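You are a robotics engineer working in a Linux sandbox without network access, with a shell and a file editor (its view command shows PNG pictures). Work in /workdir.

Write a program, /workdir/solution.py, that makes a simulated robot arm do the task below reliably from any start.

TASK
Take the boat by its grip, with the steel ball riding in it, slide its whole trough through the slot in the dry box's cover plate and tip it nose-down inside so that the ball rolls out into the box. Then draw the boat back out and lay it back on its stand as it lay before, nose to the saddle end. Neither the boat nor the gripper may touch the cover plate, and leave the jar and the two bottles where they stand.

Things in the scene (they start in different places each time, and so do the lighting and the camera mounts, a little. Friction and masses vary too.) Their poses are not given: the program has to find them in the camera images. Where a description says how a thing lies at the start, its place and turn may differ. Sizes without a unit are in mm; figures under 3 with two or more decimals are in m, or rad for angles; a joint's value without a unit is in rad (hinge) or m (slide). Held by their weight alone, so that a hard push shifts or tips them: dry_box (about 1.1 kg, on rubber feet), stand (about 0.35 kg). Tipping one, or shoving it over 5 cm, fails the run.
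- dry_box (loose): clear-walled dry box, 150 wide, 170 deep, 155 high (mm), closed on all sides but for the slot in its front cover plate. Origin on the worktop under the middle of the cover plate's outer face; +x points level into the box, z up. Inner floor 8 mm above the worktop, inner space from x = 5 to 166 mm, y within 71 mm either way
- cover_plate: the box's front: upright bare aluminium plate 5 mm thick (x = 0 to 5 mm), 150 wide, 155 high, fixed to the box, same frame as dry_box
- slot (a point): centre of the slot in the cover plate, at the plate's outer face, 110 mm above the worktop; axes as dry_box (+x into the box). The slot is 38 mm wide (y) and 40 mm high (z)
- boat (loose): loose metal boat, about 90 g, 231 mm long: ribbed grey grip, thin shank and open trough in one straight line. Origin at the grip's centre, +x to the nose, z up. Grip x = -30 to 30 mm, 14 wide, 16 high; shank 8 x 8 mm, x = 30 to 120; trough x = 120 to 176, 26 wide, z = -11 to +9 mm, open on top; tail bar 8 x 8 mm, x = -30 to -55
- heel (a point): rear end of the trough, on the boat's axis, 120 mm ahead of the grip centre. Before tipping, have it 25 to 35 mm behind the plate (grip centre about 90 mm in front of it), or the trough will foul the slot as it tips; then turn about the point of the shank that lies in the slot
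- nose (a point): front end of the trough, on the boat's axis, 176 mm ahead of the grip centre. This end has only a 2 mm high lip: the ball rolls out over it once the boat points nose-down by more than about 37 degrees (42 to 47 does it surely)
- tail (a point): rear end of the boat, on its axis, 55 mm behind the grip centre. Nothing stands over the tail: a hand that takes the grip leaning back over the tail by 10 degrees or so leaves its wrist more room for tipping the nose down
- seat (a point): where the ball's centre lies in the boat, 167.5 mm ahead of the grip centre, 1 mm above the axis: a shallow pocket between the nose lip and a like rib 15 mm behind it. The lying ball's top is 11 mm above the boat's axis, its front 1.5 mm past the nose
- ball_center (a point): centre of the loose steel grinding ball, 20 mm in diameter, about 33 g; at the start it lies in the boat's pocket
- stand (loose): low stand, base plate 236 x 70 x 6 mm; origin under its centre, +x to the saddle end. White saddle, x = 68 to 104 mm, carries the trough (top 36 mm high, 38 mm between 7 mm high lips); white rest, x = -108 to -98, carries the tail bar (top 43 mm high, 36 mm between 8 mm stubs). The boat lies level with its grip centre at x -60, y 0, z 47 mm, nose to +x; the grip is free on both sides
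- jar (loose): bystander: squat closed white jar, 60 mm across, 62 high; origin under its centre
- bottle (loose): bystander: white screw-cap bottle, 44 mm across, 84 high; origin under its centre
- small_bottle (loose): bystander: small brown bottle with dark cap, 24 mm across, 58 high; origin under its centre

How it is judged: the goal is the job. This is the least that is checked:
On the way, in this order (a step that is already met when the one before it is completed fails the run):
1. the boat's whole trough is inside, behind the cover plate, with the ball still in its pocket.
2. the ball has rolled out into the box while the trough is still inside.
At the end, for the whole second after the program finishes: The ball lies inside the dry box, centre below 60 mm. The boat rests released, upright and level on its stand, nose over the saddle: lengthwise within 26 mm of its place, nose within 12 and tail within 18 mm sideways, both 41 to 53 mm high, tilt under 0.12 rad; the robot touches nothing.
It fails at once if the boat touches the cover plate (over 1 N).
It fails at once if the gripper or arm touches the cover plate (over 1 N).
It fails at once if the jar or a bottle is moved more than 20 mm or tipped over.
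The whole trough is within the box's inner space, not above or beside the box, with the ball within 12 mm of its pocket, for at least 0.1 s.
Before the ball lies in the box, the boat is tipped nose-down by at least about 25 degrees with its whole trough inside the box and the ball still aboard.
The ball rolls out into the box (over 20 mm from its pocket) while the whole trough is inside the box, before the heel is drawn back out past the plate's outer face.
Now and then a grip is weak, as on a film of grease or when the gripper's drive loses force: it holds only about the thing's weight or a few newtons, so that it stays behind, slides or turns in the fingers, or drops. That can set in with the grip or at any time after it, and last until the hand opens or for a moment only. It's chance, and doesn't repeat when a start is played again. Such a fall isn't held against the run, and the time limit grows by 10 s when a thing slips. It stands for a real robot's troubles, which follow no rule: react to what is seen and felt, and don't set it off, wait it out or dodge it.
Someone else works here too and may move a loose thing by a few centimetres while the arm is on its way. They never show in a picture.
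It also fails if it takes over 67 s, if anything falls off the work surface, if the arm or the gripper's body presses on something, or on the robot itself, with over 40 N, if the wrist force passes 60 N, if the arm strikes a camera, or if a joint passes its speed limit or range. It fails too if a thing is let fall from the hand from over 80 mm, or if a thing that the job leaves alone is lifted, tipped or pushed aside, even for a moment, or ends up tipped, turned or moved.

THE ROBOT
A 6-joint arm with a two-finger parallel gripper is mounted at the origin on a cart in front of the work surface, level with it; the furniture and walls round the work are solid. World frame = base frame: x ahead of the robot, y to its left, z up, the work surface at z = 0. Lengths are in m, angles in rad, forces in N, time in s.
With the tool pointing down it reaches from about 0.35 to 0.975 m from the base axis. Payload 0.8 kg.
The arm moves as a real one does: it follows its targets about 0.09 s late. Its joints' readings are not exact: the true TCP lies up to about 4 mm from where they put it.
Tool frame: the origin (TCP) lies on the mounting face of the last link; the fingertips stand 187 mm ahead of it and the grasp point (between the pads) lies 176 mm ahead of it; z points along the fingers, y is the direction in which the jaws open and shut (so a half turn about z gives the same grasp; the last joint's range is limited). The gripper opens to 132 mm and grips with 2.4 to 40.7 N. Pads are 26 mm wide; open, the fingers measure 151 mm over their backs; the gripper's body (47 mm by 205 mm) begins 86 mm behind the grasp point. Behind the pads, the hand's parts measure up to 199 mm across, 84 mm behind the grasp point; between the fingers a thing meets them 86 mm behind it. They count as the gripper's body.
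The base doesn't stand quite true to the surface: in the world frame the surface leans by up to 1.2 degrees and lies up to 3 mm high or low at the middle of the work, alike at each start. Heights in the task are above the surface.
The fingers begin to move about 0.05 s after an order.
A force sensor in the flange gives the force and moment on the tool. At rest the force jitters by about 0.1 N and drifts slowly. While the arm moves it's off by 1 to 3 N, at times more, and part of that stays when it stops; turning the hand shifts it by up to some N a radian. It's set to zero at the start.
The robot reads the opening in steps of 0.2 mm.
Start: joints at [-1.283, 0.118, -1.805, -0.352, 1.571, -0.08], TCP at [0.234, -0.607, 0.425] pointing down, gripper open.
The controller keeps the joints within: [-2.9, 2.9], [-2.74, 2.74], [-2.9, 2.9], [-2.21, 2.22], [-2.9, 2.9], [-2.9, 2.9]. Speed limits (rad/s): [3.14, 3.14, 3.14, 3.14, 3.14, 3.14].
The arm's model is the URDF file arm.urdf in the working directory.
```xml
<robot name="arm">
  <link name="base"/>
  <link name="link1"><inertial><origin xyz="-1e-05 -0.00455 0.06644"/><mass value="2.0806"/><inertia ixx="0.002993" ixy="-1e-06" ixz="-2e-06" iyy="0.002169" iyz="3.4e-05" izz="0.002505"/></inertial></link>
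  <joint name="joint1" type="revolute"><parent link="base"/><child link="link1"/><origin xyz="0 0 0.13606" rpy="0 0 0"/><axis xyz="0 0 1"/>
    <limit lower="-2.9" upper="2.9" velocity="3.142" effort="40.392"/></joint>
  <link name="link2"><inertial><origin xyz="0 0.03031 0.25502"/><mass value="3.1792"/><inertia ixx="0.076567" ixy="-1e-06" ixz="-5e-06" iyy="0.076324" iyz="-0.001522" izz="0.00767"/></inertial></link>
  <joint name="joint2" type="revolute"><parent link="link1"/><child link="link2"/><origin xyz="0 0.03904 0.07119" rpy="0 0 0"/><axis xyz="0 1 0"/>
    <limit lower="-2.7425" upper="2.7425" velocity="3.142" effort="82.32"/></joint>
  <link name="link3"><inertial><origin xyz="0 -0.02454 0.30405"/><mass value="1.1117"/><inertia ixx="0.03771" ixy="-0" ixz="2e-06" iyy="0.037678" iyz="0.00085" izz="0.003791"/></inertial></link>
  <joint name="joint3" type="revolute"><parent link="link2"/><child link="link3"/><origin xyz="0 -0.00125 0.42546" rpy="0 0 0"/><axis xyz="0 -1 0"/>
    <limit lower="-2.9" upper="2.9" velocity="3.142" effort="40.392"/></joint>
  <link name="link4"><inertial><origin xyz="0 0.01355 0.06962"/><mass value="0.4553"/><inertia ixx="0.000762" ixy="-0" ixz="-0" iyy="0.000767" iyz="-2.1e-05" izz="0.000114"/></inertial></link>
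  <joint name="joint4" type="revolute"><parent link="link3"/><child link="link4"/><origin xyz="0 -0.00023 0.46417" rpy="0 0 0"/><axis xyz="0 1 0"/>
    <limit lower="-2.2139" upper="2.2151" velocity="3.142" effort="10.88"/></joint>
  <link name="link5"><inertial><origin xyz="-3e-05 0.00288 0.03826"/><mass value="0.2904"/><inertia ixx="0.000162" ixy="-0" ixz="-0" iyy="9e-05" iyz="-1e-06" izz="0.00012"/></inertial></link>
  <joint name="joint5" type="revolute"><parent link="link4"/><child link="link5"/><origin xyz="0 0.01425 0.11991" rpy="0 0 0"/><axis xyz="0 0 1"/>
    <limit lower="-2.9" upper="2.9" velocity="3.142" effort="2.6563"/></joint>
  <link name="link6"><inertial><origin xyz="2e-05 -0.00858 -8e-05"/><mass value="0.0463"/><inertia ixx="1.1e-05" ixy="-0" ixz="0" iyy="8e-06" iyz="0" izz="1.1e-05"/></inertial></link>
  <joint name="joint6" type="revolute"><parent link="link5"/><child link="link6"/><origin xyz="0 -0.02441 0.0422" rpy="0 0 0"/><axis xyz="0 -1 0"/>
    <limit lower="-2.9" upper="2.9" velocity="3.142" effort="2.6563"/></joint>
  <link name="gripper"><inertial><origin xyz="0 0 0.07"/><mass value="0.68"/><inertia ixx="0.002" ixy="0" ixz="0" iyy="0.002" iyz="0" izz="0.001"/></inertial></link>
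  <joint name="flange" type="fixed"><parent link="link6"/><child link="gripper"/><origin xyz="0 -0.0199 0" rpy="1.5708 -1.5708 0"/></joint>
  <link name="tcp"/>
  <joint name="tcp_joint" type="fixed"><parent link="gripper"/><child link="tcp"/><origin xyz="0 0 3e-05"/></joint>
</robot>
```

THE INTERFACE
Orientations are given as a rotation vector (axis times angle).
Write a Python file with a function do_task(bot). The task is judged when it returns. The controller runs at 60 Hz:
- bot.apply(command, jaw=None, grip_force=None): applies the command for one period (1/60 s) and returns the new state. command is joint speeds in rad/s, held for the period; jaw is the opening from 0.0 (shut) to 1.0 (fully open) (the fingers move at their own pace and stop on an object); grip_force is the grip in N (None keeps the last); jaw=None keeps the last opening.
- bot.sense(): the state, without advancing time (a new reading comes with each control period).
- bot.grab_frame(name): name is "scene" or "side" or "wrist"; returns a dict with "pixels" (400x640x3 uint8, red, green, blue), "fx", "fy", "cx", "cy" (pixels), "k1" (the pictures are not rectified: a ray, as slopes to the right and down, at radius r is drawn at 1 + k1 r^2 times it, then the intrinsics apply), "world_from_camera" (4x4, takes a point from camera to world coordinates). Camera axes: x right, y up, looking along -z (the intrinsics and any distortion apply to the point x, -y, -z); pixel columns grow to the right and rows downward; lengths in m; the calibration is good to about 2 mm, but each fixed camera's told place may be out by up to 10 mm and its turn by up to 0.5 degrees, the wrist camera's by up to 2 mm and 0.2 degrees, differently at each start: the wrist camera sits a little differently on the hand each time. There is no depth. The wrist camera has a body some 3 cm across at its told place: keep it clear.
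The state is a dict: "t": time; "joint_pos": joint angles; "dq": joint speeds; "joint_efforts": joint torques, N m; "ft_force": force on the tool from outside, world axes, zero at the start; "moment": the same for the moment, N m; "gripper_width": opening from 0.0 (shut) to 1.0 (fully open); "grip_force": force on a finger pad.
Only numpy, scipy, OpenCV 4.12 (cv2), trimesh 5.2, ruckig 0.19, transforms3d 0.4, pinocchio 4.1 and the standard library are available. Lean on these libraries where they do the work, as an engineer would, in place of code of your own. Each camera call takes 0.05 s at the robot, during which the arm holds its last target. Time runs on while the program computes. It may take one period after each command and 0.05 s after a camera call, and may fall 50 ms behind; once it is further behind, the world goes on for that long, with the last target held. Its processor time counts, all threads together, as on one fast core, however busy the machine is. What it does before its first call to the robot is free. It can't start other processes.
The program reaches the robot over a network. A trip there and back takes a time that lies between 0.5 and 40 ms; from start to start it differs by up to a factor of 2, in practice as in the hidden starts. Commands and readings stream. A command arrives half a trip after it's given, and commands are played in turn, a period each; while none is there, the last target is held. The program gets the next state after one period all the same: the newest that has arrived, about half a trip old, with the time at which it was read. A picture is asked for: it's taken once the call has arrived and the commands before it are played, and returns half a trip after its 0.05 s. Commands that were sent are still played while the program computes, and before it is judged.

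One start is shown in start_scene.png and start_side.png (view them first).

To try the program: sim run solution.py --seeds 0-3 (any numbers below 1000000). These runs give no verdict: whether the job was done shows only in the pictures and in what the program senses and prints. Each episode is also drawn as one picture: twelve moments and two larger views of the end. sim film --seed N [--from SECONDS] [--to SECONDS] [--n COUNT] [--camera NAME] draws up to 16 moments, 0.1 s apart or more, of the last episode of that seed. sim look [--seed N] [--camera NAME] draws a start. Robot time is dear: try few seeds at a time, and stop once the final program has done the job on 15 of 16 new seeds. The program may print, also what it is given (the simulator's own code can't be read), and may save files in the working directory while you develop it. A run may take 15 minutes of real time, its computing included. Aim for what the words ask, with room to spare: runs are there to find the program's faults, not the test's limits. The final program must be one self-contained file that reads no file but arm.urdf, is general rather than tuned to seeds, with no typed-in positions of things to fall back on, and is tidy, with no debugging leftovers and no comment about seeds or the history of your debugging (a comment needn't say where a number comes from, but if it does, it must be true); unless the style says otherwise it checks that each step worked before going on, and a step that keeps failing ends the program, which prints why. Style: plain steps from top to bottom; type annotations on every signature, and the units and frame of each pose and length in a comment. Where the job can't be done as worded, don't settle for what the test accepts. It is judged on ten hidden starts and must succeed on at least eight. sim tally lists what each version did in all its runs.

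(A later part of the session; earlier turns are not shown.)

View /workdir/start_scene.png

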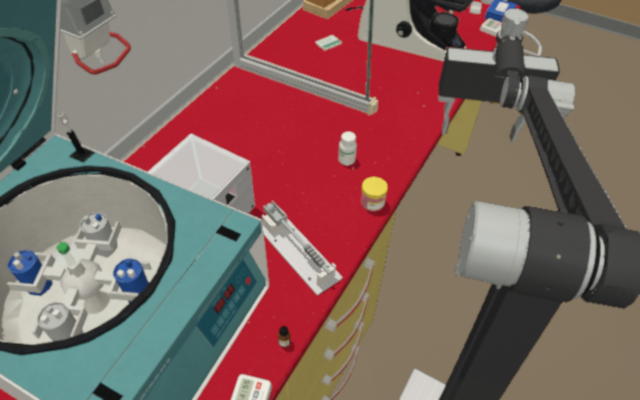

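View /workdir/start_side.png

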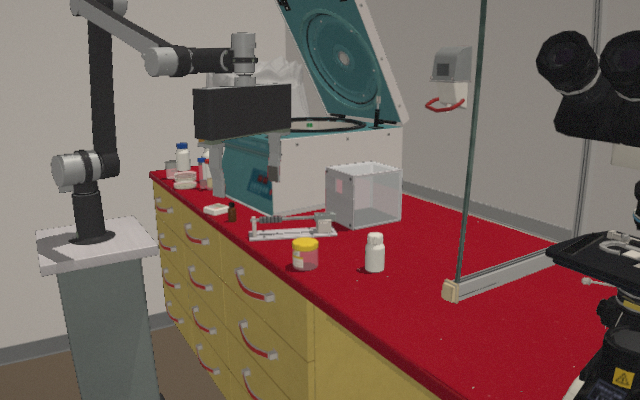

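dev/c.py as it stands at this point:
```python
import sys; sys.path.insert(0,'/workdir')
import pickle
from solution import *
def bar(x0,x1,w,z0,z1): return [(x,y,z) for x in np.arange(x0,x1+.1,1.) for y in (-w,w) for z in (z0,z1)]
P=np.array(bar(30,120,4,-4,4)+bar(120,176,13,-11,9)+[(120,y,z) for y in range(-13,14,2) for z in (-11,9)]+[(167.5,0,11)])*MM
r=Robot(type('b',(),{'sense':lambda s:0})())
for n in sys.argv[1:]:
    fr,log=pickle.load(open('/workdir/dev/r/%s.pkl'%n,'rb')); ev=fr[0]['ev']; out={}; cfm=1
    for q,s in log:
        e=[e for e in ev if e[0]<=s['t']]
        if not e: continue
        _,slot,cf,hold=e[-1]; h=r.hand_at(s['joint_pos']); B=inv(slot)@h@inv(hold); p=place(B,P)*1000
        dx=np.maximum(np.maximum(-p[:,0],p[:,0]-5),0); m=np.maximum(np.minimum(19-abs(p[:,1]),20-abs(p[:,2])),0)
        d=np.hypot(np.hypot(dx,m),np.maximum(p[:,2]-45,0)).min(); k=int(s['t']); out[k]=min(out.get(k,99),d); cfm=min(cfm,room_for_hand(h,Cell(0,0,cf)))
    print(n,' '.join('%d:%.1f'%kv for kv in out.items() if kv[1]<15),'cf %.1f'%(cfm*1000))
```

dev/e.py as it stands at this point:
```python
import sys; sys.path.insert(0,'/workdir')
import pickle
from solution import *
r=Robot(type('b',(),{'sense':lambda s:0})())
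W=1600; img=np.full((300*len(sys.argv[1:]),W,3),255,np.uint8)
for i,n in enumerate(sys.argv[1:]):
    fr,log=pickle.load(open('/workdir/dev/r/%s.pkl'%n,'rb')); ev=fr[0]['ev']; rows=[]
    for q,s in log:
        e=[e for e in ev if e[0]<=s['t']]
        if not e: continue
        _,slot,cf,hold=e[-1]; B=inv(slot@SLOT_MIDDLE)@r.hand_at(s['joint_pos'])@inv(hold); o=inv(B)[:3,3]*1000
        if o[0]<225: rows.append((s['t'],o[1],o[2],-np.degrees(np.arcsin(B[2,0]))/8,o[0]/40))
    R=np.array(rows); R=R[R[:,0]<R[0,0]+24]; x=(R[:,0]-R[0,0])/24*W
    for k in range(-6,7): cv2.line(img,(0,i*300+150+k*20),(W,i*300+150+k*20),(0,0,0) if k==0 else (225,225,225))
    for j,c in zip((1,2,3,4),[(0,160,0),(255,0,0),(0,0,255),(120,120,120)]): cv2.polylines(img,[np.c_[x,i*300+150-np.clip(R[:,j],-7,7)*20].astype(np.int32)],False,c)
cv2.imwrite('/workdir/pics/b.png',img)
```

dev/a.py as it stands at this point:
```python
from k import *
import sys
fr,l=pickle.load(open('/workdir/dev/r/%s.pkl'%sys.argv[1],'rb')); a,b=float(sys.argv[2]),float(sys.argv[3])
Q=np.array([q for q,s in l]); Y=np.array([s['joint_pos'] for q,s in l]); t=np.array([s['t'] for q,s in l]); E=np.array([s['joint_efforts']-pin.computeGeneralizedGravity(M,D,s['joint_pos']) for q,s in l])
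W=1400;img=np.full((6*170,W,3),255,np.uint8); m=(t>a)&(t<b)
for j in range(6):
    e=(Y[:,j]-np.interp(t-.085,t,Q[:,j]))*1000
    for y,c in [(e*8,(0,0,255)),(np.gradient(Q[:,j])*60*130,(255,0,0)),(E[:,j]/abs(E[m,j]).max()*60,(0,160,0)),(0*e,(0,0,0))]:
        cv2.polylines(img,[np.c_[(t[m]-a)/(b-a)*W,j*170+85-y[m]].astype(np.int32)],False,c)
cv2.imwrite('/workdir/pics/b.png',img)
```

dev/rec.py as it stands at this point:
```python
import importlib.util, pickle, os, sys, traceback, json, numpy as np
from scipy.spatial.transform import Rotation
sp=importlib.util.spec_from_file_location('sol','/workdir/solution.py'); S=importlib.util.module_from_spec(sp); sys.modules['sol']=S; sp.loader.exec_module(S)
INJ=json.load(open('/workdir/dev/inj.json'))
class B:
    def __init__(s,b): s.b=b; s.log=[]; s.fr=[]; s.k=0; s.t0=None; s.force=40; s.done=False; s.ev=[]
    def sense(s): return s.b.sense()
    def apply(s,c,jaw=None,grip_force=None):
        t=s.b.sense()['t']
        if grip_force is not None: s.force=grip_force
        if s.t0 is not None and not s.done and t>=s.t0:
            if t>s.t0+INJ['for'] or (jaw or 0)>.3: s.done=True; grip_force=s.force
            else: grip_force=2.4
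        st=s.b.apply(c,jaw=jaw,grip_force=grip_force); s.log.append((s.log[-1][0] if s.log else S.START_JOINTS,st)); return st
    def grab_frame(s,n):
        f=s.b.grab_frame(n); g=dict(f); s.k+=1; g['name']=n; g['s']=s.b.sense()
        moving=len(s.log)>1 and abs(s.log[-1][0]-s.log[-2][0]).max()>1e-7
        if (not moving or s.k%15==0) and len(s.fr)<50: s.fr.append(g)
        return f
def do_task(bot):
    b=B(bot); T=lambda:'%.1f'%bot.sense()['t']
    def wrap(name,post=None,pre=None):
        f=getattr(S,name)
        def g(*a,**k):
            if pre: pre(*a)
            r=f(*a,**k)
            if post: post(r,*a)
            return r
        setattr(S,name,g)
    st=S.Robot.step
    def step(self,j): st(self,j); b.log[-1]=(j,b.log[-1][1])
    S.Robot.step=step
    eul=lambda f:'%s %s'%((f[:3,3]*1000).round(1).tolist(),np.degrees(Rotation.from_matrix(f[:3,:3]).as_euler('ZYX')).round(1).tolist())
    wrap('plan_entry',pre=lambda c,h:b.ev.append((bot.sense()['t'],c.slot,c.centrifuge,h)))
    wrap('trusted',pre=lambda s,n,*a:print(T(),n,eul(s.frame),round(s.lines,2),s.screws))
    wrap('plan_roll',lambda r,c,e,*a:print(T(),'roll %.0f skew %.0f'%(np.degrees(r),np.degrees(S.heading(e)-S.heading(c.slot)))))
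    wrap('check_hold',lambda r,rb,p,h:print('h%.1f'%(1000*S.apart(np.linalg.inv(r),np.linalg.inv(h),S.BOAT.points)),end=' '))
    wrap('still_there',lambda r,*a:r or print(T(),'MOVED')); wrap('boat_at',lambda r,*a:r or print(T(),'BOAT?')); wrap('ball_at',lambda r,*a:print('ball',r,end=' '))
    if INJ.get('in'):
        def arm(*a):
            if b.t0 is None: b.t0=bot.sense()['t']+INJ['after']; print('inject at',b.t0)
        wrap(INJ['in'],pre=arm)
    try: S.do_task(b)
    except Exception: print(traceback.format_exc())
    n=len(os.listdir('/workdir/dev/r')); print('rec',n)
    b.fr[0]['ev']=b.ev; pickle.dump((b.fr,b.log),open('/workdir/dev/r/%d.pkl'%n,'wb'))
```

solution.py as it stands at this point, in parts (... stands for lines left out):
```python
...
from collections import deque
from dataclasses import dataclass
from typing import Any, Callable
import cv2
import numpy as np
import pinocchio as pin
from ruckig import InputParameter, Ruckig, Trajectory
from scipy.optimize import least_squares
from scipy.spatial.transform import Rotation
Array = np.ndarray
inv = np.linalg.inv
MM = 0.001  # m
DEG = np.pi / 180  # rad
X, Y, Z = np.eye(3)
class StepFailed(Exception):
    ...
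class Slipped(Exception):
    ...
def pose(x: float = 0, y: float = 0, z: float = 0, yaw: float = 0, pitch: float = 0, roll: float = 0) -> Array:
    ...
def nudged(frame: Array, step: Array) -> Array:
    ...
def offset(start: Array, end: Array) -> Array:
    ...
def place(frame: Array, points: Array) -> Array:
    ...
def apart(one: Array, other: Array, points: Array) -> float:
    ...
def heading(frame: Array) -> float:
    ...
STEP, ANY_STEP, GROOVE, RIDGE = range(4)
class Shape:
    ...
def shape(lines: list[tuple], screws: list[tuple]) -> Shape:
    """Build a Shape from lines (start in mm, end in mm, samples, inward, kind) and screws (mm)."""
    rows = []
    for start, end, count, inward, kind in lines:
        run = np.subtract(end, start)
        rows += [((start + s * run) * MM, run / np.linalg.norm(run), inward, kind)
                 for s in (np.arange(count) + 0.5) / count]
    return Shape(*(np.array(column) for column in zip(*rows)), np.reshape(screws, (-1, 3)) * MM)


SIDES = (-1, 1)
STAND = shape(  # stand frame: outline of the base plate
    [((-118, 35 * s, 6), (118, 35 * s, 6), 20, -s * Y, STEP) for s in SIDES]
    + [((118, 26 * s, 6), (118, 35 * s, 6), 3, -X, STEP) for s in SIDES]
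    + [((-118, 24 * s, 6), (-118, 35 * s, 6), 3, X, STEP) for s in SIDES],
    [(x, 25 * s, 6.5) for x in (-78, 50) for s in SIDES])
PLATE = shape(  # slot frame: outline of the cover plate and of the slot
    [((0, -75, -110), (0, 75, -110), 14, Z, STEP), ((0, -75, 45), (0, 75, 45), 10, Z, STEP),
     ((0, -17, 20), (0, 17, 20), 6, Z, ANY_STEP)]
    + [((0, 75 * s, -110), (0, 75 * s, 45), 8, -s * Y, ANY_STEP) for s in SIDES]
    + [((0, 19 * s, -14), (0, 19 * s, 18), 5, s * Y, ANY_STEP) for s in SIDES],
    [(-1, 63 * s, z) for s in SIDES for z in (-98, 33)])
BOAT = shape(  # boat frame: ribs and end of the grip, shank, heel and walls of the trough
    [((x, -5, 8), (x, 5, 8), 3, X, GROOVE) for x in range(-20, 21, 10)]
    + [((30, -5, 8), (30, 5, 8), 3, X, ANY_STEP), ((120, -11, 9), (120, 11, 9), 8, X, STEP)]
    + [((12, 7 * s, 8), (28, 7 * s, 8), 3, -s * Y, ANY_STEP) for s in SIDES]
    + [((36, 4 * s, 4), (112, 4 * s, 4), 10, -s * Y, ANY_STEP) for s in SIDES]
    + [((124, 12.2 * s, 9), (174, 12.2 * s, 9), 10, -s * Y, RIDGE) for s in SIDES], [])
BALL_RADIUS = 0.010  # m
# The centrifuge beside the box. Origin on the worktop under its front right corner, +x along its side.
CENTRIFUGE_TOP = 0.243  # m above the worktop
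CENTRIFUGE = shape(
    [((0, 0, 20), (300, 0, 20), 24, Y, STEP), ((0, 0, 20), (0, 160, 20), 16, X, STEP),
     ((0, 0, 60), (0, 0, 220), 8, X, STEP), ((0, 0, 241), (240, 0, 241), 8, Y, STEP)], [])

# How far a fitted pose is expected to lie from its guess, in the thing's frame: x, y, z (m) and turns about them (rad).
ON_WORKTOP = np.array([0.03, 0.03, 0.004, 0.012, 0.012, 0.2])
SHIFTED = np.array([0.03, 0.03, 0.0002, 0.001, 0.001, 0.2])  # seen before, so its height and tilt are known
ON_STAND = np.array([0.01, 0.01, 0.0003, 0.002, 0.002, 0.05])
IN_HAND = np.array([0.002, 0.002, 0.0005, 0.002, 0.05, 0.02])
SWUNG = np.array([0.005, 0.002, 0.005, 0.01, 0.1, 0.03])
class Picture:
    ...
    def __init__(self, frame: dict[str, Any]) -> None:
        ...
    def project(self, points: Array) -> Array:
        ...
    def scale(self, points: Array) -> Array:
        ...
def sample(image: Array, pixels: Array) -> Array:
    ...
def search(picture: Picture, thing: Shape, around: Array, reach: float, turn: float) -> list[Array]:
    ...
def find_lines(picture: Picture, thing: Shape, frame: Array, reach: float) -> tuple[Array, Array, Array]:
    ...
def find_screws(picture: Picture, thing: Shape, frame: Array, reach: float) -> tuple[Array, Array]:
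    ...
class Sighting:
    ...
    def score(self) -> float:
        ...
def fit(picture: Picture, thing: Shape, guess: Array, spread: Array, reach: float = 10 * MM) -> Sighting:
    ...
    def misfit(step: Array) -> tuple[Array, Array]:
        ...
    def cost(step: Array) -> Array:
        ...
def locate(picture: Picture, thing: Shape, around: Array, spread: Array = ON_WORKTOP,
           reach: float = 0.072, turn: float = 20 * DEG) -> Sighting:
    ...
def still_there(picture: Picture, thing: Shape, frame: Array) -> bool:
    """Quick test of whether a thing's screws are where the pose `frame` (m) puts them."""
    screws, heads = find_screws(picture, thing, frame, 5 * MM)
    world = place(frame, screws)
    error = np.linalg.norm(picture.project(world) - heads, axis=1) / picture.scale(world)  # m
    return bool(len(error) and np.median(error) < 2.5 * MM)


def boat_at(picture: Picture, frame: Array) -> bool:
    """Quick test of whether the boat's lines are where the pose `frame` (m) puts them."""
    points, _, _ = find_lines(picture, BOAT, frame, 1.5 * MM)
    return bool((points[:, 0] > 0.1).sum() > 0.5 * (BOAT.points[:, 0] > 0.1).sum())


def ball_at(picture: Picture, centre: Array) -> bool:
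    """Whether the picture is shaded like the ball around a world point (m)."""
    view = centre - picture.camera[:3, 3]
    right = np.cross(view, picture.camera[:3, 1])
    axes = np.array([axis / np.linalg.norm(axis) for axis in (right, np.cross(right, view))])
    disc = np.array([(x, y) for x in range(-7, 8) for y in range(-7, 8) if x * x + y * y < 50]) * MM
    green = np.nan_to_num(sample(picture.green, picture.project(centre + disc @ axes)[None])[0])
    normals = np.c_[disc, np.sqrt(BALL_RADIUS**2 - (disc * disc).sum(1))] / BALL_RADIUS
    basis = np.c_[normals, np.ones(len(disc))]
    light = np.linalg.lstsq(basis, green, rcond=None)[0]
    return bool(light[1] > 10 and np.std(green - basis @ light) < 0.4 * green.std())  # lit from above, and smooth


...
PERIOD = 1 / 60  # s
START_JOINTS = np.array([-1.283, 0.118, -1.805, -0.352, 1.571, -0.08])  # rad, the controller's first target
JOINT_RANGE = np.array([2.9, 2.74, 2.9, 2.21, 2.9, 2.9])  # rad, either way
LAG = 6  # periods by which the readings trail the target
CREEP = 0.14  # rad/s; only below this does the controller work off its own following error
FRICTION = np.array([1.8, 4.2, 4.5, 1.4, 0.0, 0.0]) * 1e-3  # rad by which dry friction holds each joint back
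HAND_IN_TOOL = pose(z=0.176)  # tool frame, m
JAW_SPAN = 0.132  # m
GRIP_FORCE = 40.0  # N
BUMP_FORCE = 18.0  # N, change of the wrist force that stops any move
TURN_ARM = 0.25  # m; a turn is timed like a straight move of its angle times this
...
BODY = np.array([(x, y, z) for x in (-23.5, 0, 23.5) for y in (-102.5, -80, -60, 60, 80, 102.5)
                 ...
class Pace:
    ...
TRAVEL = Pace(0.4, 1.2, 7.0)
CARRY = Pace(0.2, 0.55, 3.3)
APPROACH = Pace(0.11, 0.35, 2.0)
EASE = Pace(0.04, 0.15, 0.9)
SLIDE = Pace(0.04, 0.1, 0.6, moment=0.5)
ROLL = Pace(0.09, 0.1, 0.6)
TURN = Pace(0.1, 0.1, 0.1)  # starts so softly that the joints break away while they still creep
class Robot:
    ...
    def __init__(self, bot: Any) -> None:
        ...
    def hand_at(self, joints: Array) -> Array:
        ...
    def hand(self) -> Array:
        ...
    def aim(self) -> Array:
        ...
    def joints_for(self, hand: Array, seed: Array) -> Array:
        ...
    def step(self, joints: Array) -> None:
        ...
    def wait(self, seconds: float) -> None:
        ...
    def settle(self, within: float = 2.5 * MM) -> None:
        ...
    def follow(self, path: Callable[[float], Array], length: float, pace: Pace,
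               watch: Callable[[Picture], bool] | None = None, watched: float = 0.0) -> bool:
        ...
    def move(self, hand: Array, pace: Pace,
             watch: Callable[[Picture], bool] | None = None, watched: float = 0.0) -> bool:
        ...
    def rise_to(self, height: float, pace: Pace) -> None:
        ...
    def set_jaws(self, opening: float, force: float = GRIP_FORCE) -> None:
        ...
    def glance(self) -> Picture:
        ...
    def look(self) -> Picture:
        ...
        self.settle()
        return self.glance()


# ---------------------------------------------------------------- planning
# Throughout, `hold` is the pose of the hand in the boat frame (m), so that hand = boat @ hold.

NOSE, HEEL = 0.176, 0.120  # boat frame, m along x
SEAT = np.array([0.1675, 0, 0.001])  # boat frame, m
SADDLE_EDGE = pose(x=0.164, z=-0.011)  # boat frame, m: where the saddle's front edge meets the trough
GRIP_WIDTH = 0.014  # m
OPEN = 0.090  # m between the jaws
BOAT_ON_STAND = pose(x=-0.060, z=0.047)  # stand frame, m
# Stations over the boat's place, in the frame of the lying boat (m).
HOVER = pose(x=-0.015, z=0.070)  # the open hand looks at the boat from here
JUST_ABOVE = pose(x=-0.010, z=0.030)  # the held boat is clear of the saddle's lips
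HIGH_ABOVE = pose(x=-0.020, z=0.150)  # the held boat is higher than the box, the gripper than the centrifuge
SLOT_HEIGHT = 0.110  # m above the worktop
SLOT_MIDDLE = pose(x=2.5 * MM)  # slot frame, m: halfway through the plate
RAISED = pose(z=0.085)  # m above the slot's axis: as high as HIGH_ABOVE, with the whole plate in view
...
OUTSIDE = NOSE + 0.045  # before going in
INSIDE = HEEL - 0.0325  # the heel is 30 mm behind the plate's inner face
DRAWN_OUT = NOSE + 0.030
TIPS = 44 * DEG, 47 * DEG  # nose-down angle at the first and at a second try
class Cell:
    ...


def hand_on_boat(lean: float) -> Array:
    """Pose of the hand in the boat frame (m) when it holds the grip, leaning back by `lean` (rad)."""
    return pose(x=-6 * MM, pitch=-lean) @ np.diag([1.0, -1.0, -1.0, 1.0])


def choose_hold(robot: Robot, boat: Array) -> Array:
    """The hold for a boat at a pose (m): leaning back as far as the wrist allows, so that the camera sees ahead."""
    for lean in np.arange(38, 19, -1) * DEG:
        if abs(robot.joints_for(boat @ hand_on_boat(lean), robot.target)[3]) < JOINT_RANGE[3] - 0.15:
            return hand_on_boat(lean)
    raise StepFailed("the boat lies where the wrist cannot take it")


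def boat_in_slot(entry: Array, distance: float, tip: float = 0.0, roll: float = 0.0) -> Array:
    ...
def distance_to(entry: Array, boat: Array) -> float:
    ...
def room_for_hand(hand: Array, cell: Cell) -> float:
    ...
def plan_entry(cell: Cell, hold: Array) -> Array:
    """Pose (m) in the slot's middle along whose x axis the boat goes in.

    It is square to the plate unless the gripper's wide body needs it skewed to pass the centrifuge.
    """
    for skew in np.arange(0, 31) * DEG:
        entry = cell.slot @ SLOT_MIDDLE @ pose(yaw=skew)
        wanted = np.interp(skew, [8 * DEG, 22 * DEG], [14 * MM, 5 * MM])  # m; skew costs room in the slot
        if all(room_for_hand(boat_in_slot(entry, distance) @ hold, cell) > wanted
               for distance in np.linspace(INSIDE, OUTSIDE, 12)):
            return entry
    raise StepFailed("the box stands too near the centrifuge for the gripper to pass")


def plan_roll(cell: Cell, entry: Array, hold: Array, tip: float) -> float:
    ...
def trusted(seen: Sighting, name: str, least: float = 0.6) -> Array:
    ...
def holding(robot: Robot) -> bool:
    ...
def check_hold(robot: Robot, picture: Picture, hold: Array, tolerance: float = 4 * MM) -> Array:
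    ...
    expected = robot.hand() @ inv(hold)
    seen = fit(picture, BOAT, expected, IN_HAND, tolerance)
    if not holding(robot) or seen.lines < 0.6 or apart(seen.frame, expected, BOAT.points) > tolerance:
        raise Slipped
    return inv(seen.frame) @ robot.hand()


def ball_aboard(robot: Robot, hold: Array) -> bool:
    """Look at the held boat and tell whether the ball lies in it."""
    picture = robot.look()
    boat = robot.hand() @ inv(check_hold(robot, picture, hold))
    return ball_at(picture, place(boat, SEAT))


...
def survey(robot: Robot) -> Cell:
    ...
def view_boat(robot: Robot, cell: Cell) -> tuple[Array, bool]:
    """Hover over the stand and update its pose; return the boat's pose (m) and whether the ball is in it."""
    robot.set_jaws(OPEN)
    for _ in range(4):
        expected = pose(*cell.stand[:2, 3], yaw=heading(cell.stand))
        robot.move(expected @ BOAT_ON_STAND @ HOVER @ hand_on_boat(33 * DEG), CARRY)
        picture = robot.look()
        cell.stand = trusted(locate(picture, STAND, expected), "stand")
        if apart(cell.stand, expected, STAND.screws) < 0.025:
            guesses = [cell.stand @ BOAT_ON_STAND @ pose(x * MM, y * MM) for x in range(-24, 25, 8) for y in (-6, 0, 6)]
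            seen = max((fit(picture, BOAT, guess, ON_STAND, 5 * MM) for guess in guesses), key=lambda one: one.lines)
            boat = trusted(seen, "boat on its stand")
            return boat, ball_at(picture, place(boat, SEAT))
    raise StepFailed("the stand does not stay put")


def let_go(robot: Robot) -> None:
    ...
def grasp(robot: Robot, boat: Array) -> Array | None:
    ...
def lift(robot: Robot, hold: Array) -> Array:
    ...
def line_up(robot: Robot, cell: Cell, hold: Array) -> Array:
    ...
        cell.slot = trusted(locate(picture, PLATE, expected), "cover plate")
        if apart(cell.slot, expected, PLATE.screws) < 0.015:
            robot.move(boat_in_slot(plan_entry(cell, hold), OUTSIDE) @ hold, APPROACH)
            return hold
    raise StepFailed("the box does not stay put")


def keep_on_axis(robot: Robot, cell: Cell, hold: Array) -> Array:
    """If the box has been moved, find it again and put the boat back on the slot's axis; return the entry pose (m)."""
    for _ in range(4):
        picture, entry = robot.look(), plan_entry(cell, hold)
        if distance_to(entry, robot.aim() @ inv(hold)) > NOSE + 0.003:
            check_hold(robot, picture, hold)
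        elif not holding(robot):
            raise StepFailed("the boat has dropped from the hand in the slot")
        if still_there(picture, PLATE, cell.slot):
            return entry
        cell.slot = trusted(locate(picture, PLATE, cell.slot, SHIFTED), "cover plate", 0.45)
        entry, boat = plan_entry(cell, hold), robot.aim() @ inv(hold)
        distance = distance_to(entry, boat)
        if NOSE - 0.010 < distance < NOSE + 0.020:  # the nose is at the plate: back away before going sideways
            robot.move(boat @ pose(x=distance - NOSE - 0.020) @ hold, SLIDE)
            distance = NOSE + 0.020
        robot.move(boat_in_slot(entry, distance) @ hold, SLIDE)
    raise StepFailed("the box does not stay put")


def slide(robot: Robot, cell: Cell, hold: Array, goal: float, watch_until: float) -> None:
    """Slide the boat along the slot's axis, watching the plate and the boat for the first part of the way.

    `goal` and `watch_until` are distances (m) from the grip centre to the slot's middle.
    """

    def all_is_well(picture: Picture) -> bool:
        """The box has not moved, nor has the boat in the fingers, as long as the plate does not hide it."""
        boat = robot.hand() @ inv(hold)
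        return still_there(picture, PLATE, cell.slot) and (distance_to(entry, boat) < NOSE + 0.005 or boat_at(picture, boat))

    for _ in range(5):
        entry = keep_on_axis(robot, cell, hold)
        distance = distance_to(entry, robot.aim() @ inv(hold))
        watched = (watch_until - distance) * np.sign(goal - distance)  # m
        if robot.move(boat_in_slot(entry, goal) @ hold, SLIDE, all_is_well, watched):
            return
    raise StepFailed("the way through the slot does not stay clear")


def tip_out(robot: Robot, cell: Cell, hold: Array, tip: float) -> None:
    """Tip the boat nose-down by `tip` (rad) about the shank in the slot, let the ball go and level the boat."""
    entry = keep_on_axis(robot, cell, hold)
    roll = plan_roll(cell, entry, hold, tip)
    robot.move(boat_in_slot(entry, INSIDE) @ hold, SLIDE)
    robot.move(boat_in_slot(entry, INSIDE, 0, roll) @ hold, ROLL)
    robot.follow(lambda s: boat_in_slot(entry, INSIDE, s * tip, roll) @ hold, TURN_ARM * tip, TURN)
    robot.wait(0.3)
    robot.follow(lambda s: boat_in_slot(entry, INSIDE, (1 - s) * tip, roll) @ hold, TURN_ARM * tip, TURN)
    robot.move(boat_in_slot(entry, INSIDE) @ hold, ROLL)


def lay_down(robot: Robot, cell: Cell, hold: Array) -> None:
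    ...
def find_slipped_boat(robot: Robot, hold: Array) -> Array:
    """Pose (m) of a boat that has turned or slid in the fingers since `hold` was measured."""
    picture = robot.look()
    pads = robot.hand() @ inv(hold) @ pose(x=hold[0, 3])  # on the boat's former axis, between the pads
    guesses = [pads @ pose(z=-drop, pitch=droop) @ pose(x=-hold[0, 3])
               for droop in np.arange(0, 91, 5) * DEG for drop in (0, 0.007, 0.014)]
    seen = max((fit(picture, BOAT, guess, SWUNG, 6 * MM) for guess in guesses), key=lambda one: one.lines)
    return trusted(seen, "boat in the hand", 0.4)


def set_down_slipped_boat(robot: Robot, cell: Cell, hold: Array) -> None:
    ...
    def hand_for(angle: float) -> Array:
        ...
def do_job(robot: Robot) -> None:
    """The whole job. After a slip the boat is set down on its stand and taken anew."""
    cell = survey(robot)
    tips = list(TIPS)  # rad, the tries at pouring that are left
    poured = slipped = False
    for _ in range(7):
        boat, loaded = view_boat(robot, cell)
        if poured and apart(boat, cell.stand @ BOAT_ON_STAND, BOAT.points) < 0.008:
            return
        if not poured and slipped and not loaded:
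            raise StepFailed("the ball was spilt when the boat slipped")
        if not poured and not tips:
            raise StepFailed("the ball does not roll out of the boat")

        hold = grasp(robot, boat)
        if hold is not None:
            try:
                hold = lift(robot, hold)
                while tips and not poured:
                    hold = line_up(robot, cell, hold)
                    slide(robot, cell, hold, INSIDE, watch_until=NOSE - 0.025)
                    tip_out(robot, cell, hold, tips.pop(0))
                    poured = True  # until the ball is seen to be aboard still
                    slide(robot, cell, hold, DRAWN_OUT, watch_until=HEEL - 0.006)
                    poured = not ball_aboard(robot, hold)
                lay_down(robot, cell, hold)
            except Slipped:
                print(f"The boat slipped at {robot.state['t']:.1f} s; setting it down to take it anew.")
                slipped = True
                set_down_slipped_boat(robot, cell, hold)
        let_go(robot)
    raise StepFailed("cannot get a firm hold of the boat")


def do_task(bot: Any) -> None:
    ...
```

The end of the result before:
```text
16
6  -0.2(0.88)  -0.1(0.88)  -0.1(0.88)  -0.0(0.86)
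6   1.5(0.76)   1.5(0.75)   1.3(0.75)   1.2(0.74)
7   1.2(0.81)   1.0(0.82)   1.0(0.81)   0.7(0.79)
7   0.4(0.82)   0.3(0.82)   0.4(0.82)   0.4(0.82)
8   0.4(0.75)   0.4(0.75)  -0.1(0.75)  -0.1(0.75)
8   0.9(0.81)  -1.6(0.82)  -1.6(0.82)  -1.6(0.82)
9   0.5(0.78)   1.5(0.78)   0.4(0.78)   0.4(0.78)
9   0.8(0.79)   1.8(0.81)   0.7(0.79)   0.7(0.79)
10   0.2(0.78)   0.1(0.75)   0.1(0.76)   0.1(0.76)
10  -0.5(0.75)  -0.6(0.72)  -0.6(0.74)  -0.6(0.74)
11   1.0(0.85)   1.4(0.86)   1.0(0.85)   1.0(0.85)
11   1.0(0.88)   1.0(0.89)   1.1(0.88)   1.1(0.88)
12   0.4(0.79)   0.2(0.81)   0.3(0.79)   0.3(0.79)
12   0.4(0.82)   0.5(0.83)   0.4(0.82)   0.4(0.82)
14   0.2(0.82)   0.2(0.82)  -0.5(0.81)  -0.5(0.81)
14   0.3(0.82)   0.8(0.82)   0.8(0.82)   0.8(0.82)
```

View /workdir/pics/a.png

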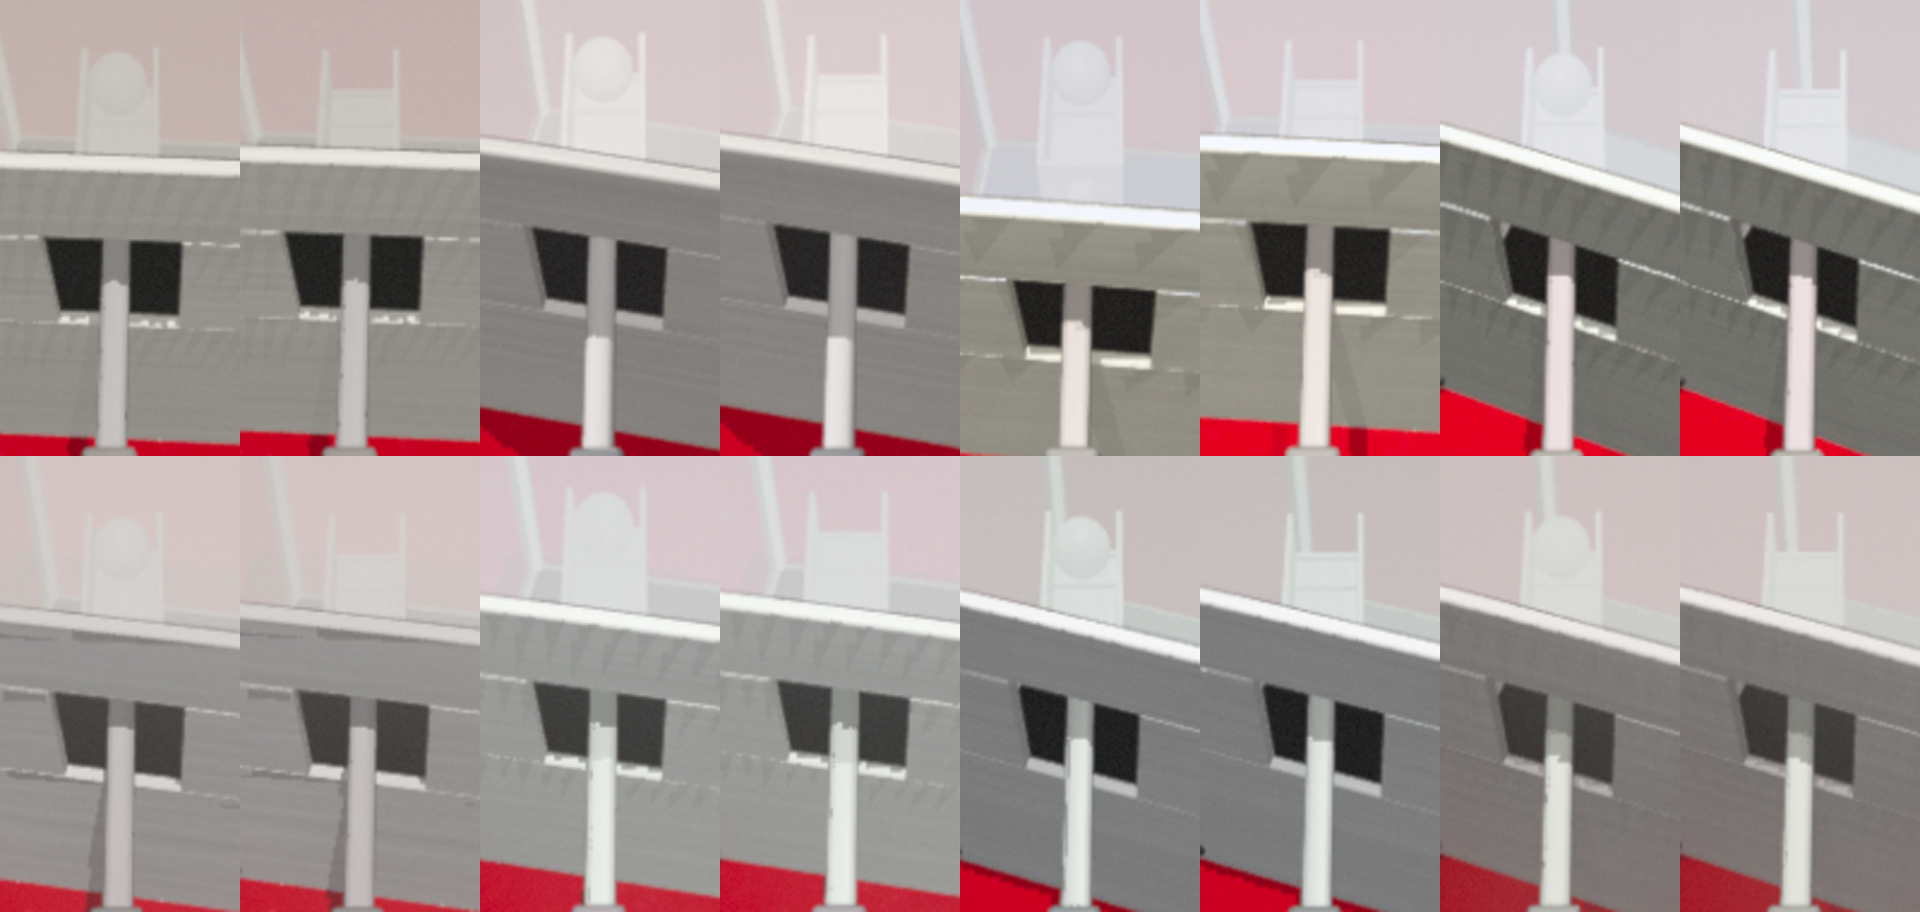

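```bash
cd /workdir; python3 - <<'E'
s=open('solution.py').read()
def rep(a,b):
    global s
    assert a in s,a
    s=s.replace(a,b)
rep('''def ball_at(''','''def wall_tips_contrast(picture: Picture, frame: Array) -> float:
    """How clearly the trough's walls end where the boat's pose `frame` (m) says; they show even through the lid."""
    points = np.array([[(x, y * s, 9) for s in SIDES for x in (171, 172.5, 174, 178, 179.5, 181)] for y in (12.2, 15.5)])
    on_wall, beside = sample(picture.green, picture.project(place(frame, points * MM)))
    return float(np.nan_to_num(on_wall - beside) @ np.tile(np.repeat([1, -1], 3), 2) / 6)


def ball_at(''')
open('solution.py','w').write(s)
E
cd dev; cat > t6.py <<'E'
import sys; sys.path.insert(0,'/workdir')
import pickle
from solution import *
A=np.arange(-8,10.1,.25)
for n,f,boat in pickle.load(open('cases.pkl','rb')):
    p=Picture(f); c=np.array([wall_tips_contrast(p,boat@pose(x=-.006,pitch=a*DEG)@pose(x=.006)) for a in A]); i=c.argmax()
    print(n,A[i],c[i].round(1),c[abs(A-A[i])>2].max().round(1))
E
python3 t6.py
```

```text
6 0.25 15.4 1.4
6 0.25 16.8 3.6
7 0.0 21.4 2.5
7 0.0 20.9 1.5
8 0.0 17.6 4.6
8 0.25 19.1 2.4
9 0.0 21.3 2.5
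9 0.25 17.2 2.9
10 0.0 9.1 1.4
10 0.0 7.1 1.6
11 0.25 16.7 1.7
11 0.5 13.5 2.2
12 -0.25 22.5 1.9
12 -0.25 24.9 2.4
14 0.25 20.7 0.9
14 0.25 10.7 3.7
```

```bash
cd /workdir; python3 - <<'E'
s=open('solution.py').read()
def rep(a,b):
    global s
    assert a in s,a
    s=s.replace(a,b)
def between(a,b,new):
    global s
    i=s.index(a); j=s.index(b,i); s=s[:i]+new+s[j:]
rep('''def choose_hold(''','''def drooped(hold: Array, droop: float, drop: float = 0.0) -> Array:
    """The hold (m) after the boat has turned nose-down by `droop` (rad) between the pads and slid down by `drop` (m)."""
    return inv(pose(x=hold[0, 3], z=-drop, pitch=droop) @ pose(x=-hold[0, 3])) @ hold


def choose_hold(''')
rep('''def ball_aboard(''','''def droop_inside(robot: Robot, picture: Picture, hold: Array) -> float:
    """How far (rad) the boat has turned in the fingers, by a picture just taken with the trough in the box."""
    droops = np.arange(0, 10, 0.25) * DEG
    contrast = [wall_tips_contrast(picture, robot.hand() @ inv(drooped(hold, droop))) for droop in droops]
    best = int(np.argmax(contrast))
    return float(droops[best]) if droops[best] > DEG and contrast[best] > max(6, 2 * contrast[0]) else 0.0


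def ball_aboard(''')
between('def keep_on_axis','def slide(','''def keep_on_axis(robot: Robot, cell: Cell, hold: Array) -> Array:
    """Put the boat back on the slot's axis if the box has been moved or the boat has drooped; return the hold."""
    for _ in range(4):
        picture, droop = robot.look(), 0.0
        distance = distance_to(plan_entry(cell, hold), robot.aim() @ inv(hold))
        if distance > NOSE + 0.003:
            check_hold(robot, picture, hold)
        elif not holding(robot):
            raise StepFailed("the boat has dropped from the hand in the slot")
        elif distance < HEEL - 0.020:
            droop = droop_inside(robot, picture, hold)

        if not still_there(picture, PLATE, cell.slot):
            cell.slot = trusted(locate(picture, PLATE, cell.slot, SHIFTED), "cover plate", 0.45)
        elif droop:
            print(f"The boat drooped by {droop / DEG:.1f} degrees in the box; levelling it.")
            hold = drooped(hold, droop)
        else:
            return hold

        entry, boat = plan_entry(cell, hold), robot.aim() @ inv(hold)
        distance = distance_to(entry, boat)
        if NOSE - 0.010 < distance < NOSE + 0.020:  # the nose is at the plate: back away before going sideways
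            robot.move(boat @ pose(x=distance - NOSE - 0.020) @ hold, SLIDE)
            distance = NOSE + 0.020
        robot.move(boat_in_slot(entry, distance) @ hold, SLIDE)
    raise StepFailed("the boat does not stay on the slot's axis")


''')
rep('''        entry = keep_on_axis(robot, cell, hold)
''','''        hold = keep_on_axis(robot, cell, hold)
        entry = plan_entry(cell, hold)
''')
rep('''tip: float) -> None:
    """Tip the boat nose-down by `tip` (rad) about the shank in the slot, let the ball go and level the boat."""
    entry = keep_on_axis(robot, cell, hold)
''','''tip: float) -> Array:
    """Tip the boat nose-down by `tip` (rad) about the shank in the slot, then level it; return the hold."""
    hold = keep_on_axis(robot, cell, hold)
    entry = plan_entry(cell, hold)
''')
rep('''    robot.move(boat_in_slot(entry, INSIDE) @ hold, ROLL)
''','''    robot.move(boat_in_slot(entry, INSIDE) @ hold, ROLL)
    return hold
''')
rep('''                    tip_out(robot, cell, hold, tips.pop(0))
                    poured = True  # until the ball is seen to be aboard still
                    slide(robot, cell, hold, DRAWN_OUT,''','''                    hold_inside = tip_out(robot, cell, hold, tips.pop(0))
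                    poured = True  # until the ball is seen to be aboard still
                    slide(robot, cell, hold_inside, DRAWN_OUT,''')
between('''    pads = robot.hand() @ inv(hold) @ pose(x=hold''','    seen = max(','''    guesses = [robot.hand() @ inv(drooped(hold, droop, drop))
               for droop in np.arange(0, 91, 5) * DEG for drop in (0, 0.007, 0.014)]
''')
# a boat set down after a slip may still carry the ball
rep('''        if poured and apart(boat''','''        poured = poured and not loaded
        if poured and apart(boat''')
open('solution.py','w').write(s)
E
echo '{"in":"tip_out","after":7.7,"for":0.045}' > dev/inj.json; sim run dev/rec.py --seeds 18;  echo '{"in":"slide","after":6.2,"for":0.045}' > dev/inj.json; sim run dev/rec.py --seeds 19; echo '{}' > dev/inj.json; cd dev; python3 c.py 16 17; python3 e.py 16 17; python3 v.py 16 2>&1 | tail -1; cp ../pics/b.png ../pics/a.png; python3 e.py 14 16 17
```

View /workdir/pics/b.png

```text
seed 18: ran (15.27 s, 1.13 s of it while the program computed)
  peaks (forces smoothed over 0.04 s; joint_speed as a share of its limit): {'wrist_N': 2.22, 'joint_speed': 0.3}; upsets: ['dry_box was moved 35 mm at 13.6 s']
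  printed:
    0.4 stand [505.9, -220.6, 0.9] [-9.8, 0.0, -0.1] 0.63 1
    2.5 cover plate [671.5, -252.7, 111.5] [-19.8, -0.1, -0.4] 0.95 4
    2.5 centrifuge [484.8, -163.8, -0.3] [3.5, -0.3, -0.3] 0.98 0
    4.1 stand [506.3, -228.6, 2.2] [-9.6, 0.1, -0.1] 1.0 4
    4.4 boat on its stand [446.7, -220.2, 49.3] [-9.4, 0.2, -0.1] 0.94 0
    ball True h0.8 h0.6 10.0 cover plate [671.7, -253.2, 110.7] [-19.8, -0.0, -0.4] 0.8 4
    h0.5 13.7 MOVED
    h0.2 13.9 MOVED
    14.0 cover plate [702.1, -236.5, 110.5] [-19.9, -0.1, -0.4] 0.46 2
    Stopped: the box stands too near the centrifuge for the gripper to pass.
    rec 16
seed 18 drawn, picture: /workdir/pics/film_33_18.png
1 run
seed 19: ran (39.98 s, 2.76 s of it while the program computed)
  peaks (forces smoothed over 0.04 s; joint_speed as a share of its limit): {'wrist_N': 2.05, 'joint_speed': 0.29}
  printed:
    0.4 stand [460.5, -301.1, 1.0] [-10.0, 0.2, -0.4] 0.87 2
    2.3 cover plate [654.1, -322.6, 111.5] [-20.2, -0.2, -0.3] 0.86 4
    2.3 centrifuge [485.7, -163.5, 0.7] [3.6, 0.1, -0.4] 0.95 0
    3.9 stand [466.6, -311.0, 2.2] [-10.6, 0.2, -0.2] 0.94 4
    4.1 boat on its stand [407.1, -297.4, 49.4] [-10.6, 0.2, -0.2] 0.89 0
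    ball True h0.6 h1.0 9.7 cover plate [653.6, -321.9, 111.7] [-20.3, -0.3, -0.4] 0.8 4
    inject at 17.1167
    h1.0 11.4 BOAT?
    h0.9 The boat drooped by 4.2 degrees in the box; levelling it.
    18.9 roll 0 skew 9
    The boat slipped at 32.1 s; setting it down to take it anew.
    32.9 boat in the hand [455.5, -283.2, 105.8] [-11.6, -2.0, -0.4] 0.97 0
    34.7 boat in the hand [408.9, -300.2, 103.9] [-10.8, 2.2, -0.2] 0.86 0
    38.4 stand [466.7, -310.9, 1.5] [-10.7, -0.1, -0.3] 0.98 4
    38.6 boat on its stand [406.2, -300.3, 48.4] [-10.8, -0.1, -0.3] 0.86 0
    ball False Done: the ball has left the boat inside the box, and the boat lies on its stand.
    rec 17
seed 19 drawn, picture: /workdir/pics/film_34_19.png
1 run
16 13:3.2 cf 47.1
17 13:7.1 14:5.2 15:5.2 16:5.3 17:8.8 18:9.2 19:13.1 20:13.3 21:9.1 22:6.1 23:5.5 24:7.3 25:11.8 26:11.8 27:13.7 28:10.3 29:5.2 30:5.2 31:5.2 cf 16.3
```

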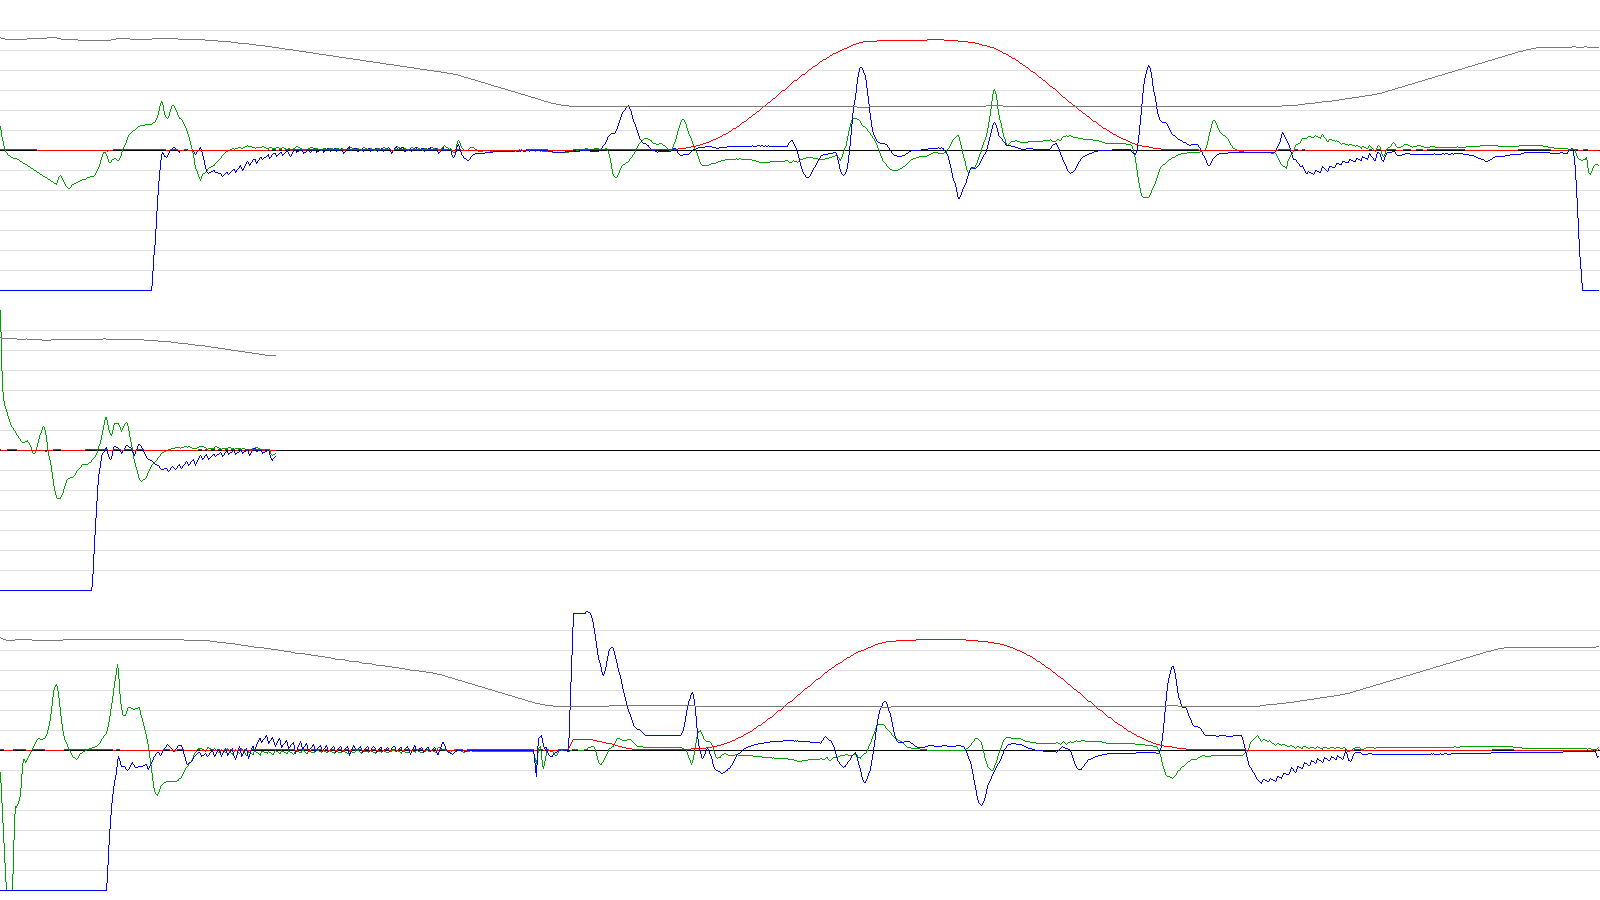

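```bash
cd /workdir; python3 - <<'E'
s=open('solution.py').read()
def rep(a,b):
    global s
    assert a in s,a
    s=s.replace(a,b)
def between(a,b,new):
    global s
    i=s.index(a); j=s.index(b,i); s=s[:i]+new+s[j:]
rep('np.arange(0, 31) * DEG','np.arange(0, 37, 0.5) * DEG')
rep('np.interp(skew, [8 * DEG, 22 * DEG], [14 * MM, 5 * MM])','np.interp(skew / DEG, [8, 20, 30], [14, 6, 2]) * MM')
between('def boat_at','def wall_tips','''def heel_at(picture: Picture, frame: Array) -> bool:
    """Quick test of whether the trough's heel is where the boat's pose `frame` (m) puts it."""
    points, _, _ = find_lines(picture, BOAT, frame, 2.5 * MM)
    return bool(np.isclose(points[:, 0], HEEL).sum() >= 4)


''')
rep('''NOSE, HEEL = 0.176, 0.120  # boat frame, m along x
''','')
rep('BALL_RADIUS = 0.010  # m\n','NOSE, HEEL = 0.176, 0.120  # boat frame, m along x\nBALL_RADIUS = 0.010  # m\n')
rep('''        boat = robot.hand() @ inv(hold)
        return still_there(picture, PLATE, cell.slot) and (distance_to(entry, boat) < NOSE + 0.005 or boat_at(picture, boat))
''','''        boat = picture.camera @ boat_in_camera
        hidden = distance_to(entry, boat) < NOSE + 0.005
        return still_there(picture, PLATE, cell.slot) and (hidden or heel_at(picture, boat))
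''')
rep('''        watched = (watch_until''','''        boat_in_camera = inv(robot.glance().camera) @ robot.hand() @ inv(hold)  # camera frame, m
        watched = (watch_until''')
open('solution.py','w').write(s)
E
sed -i "s/wrap('boat_at'/wrap('heel_at'/" dev/rec.py; cd dev; python3 a.py 14 18.8 28
```

View /workdir/pics/b.png

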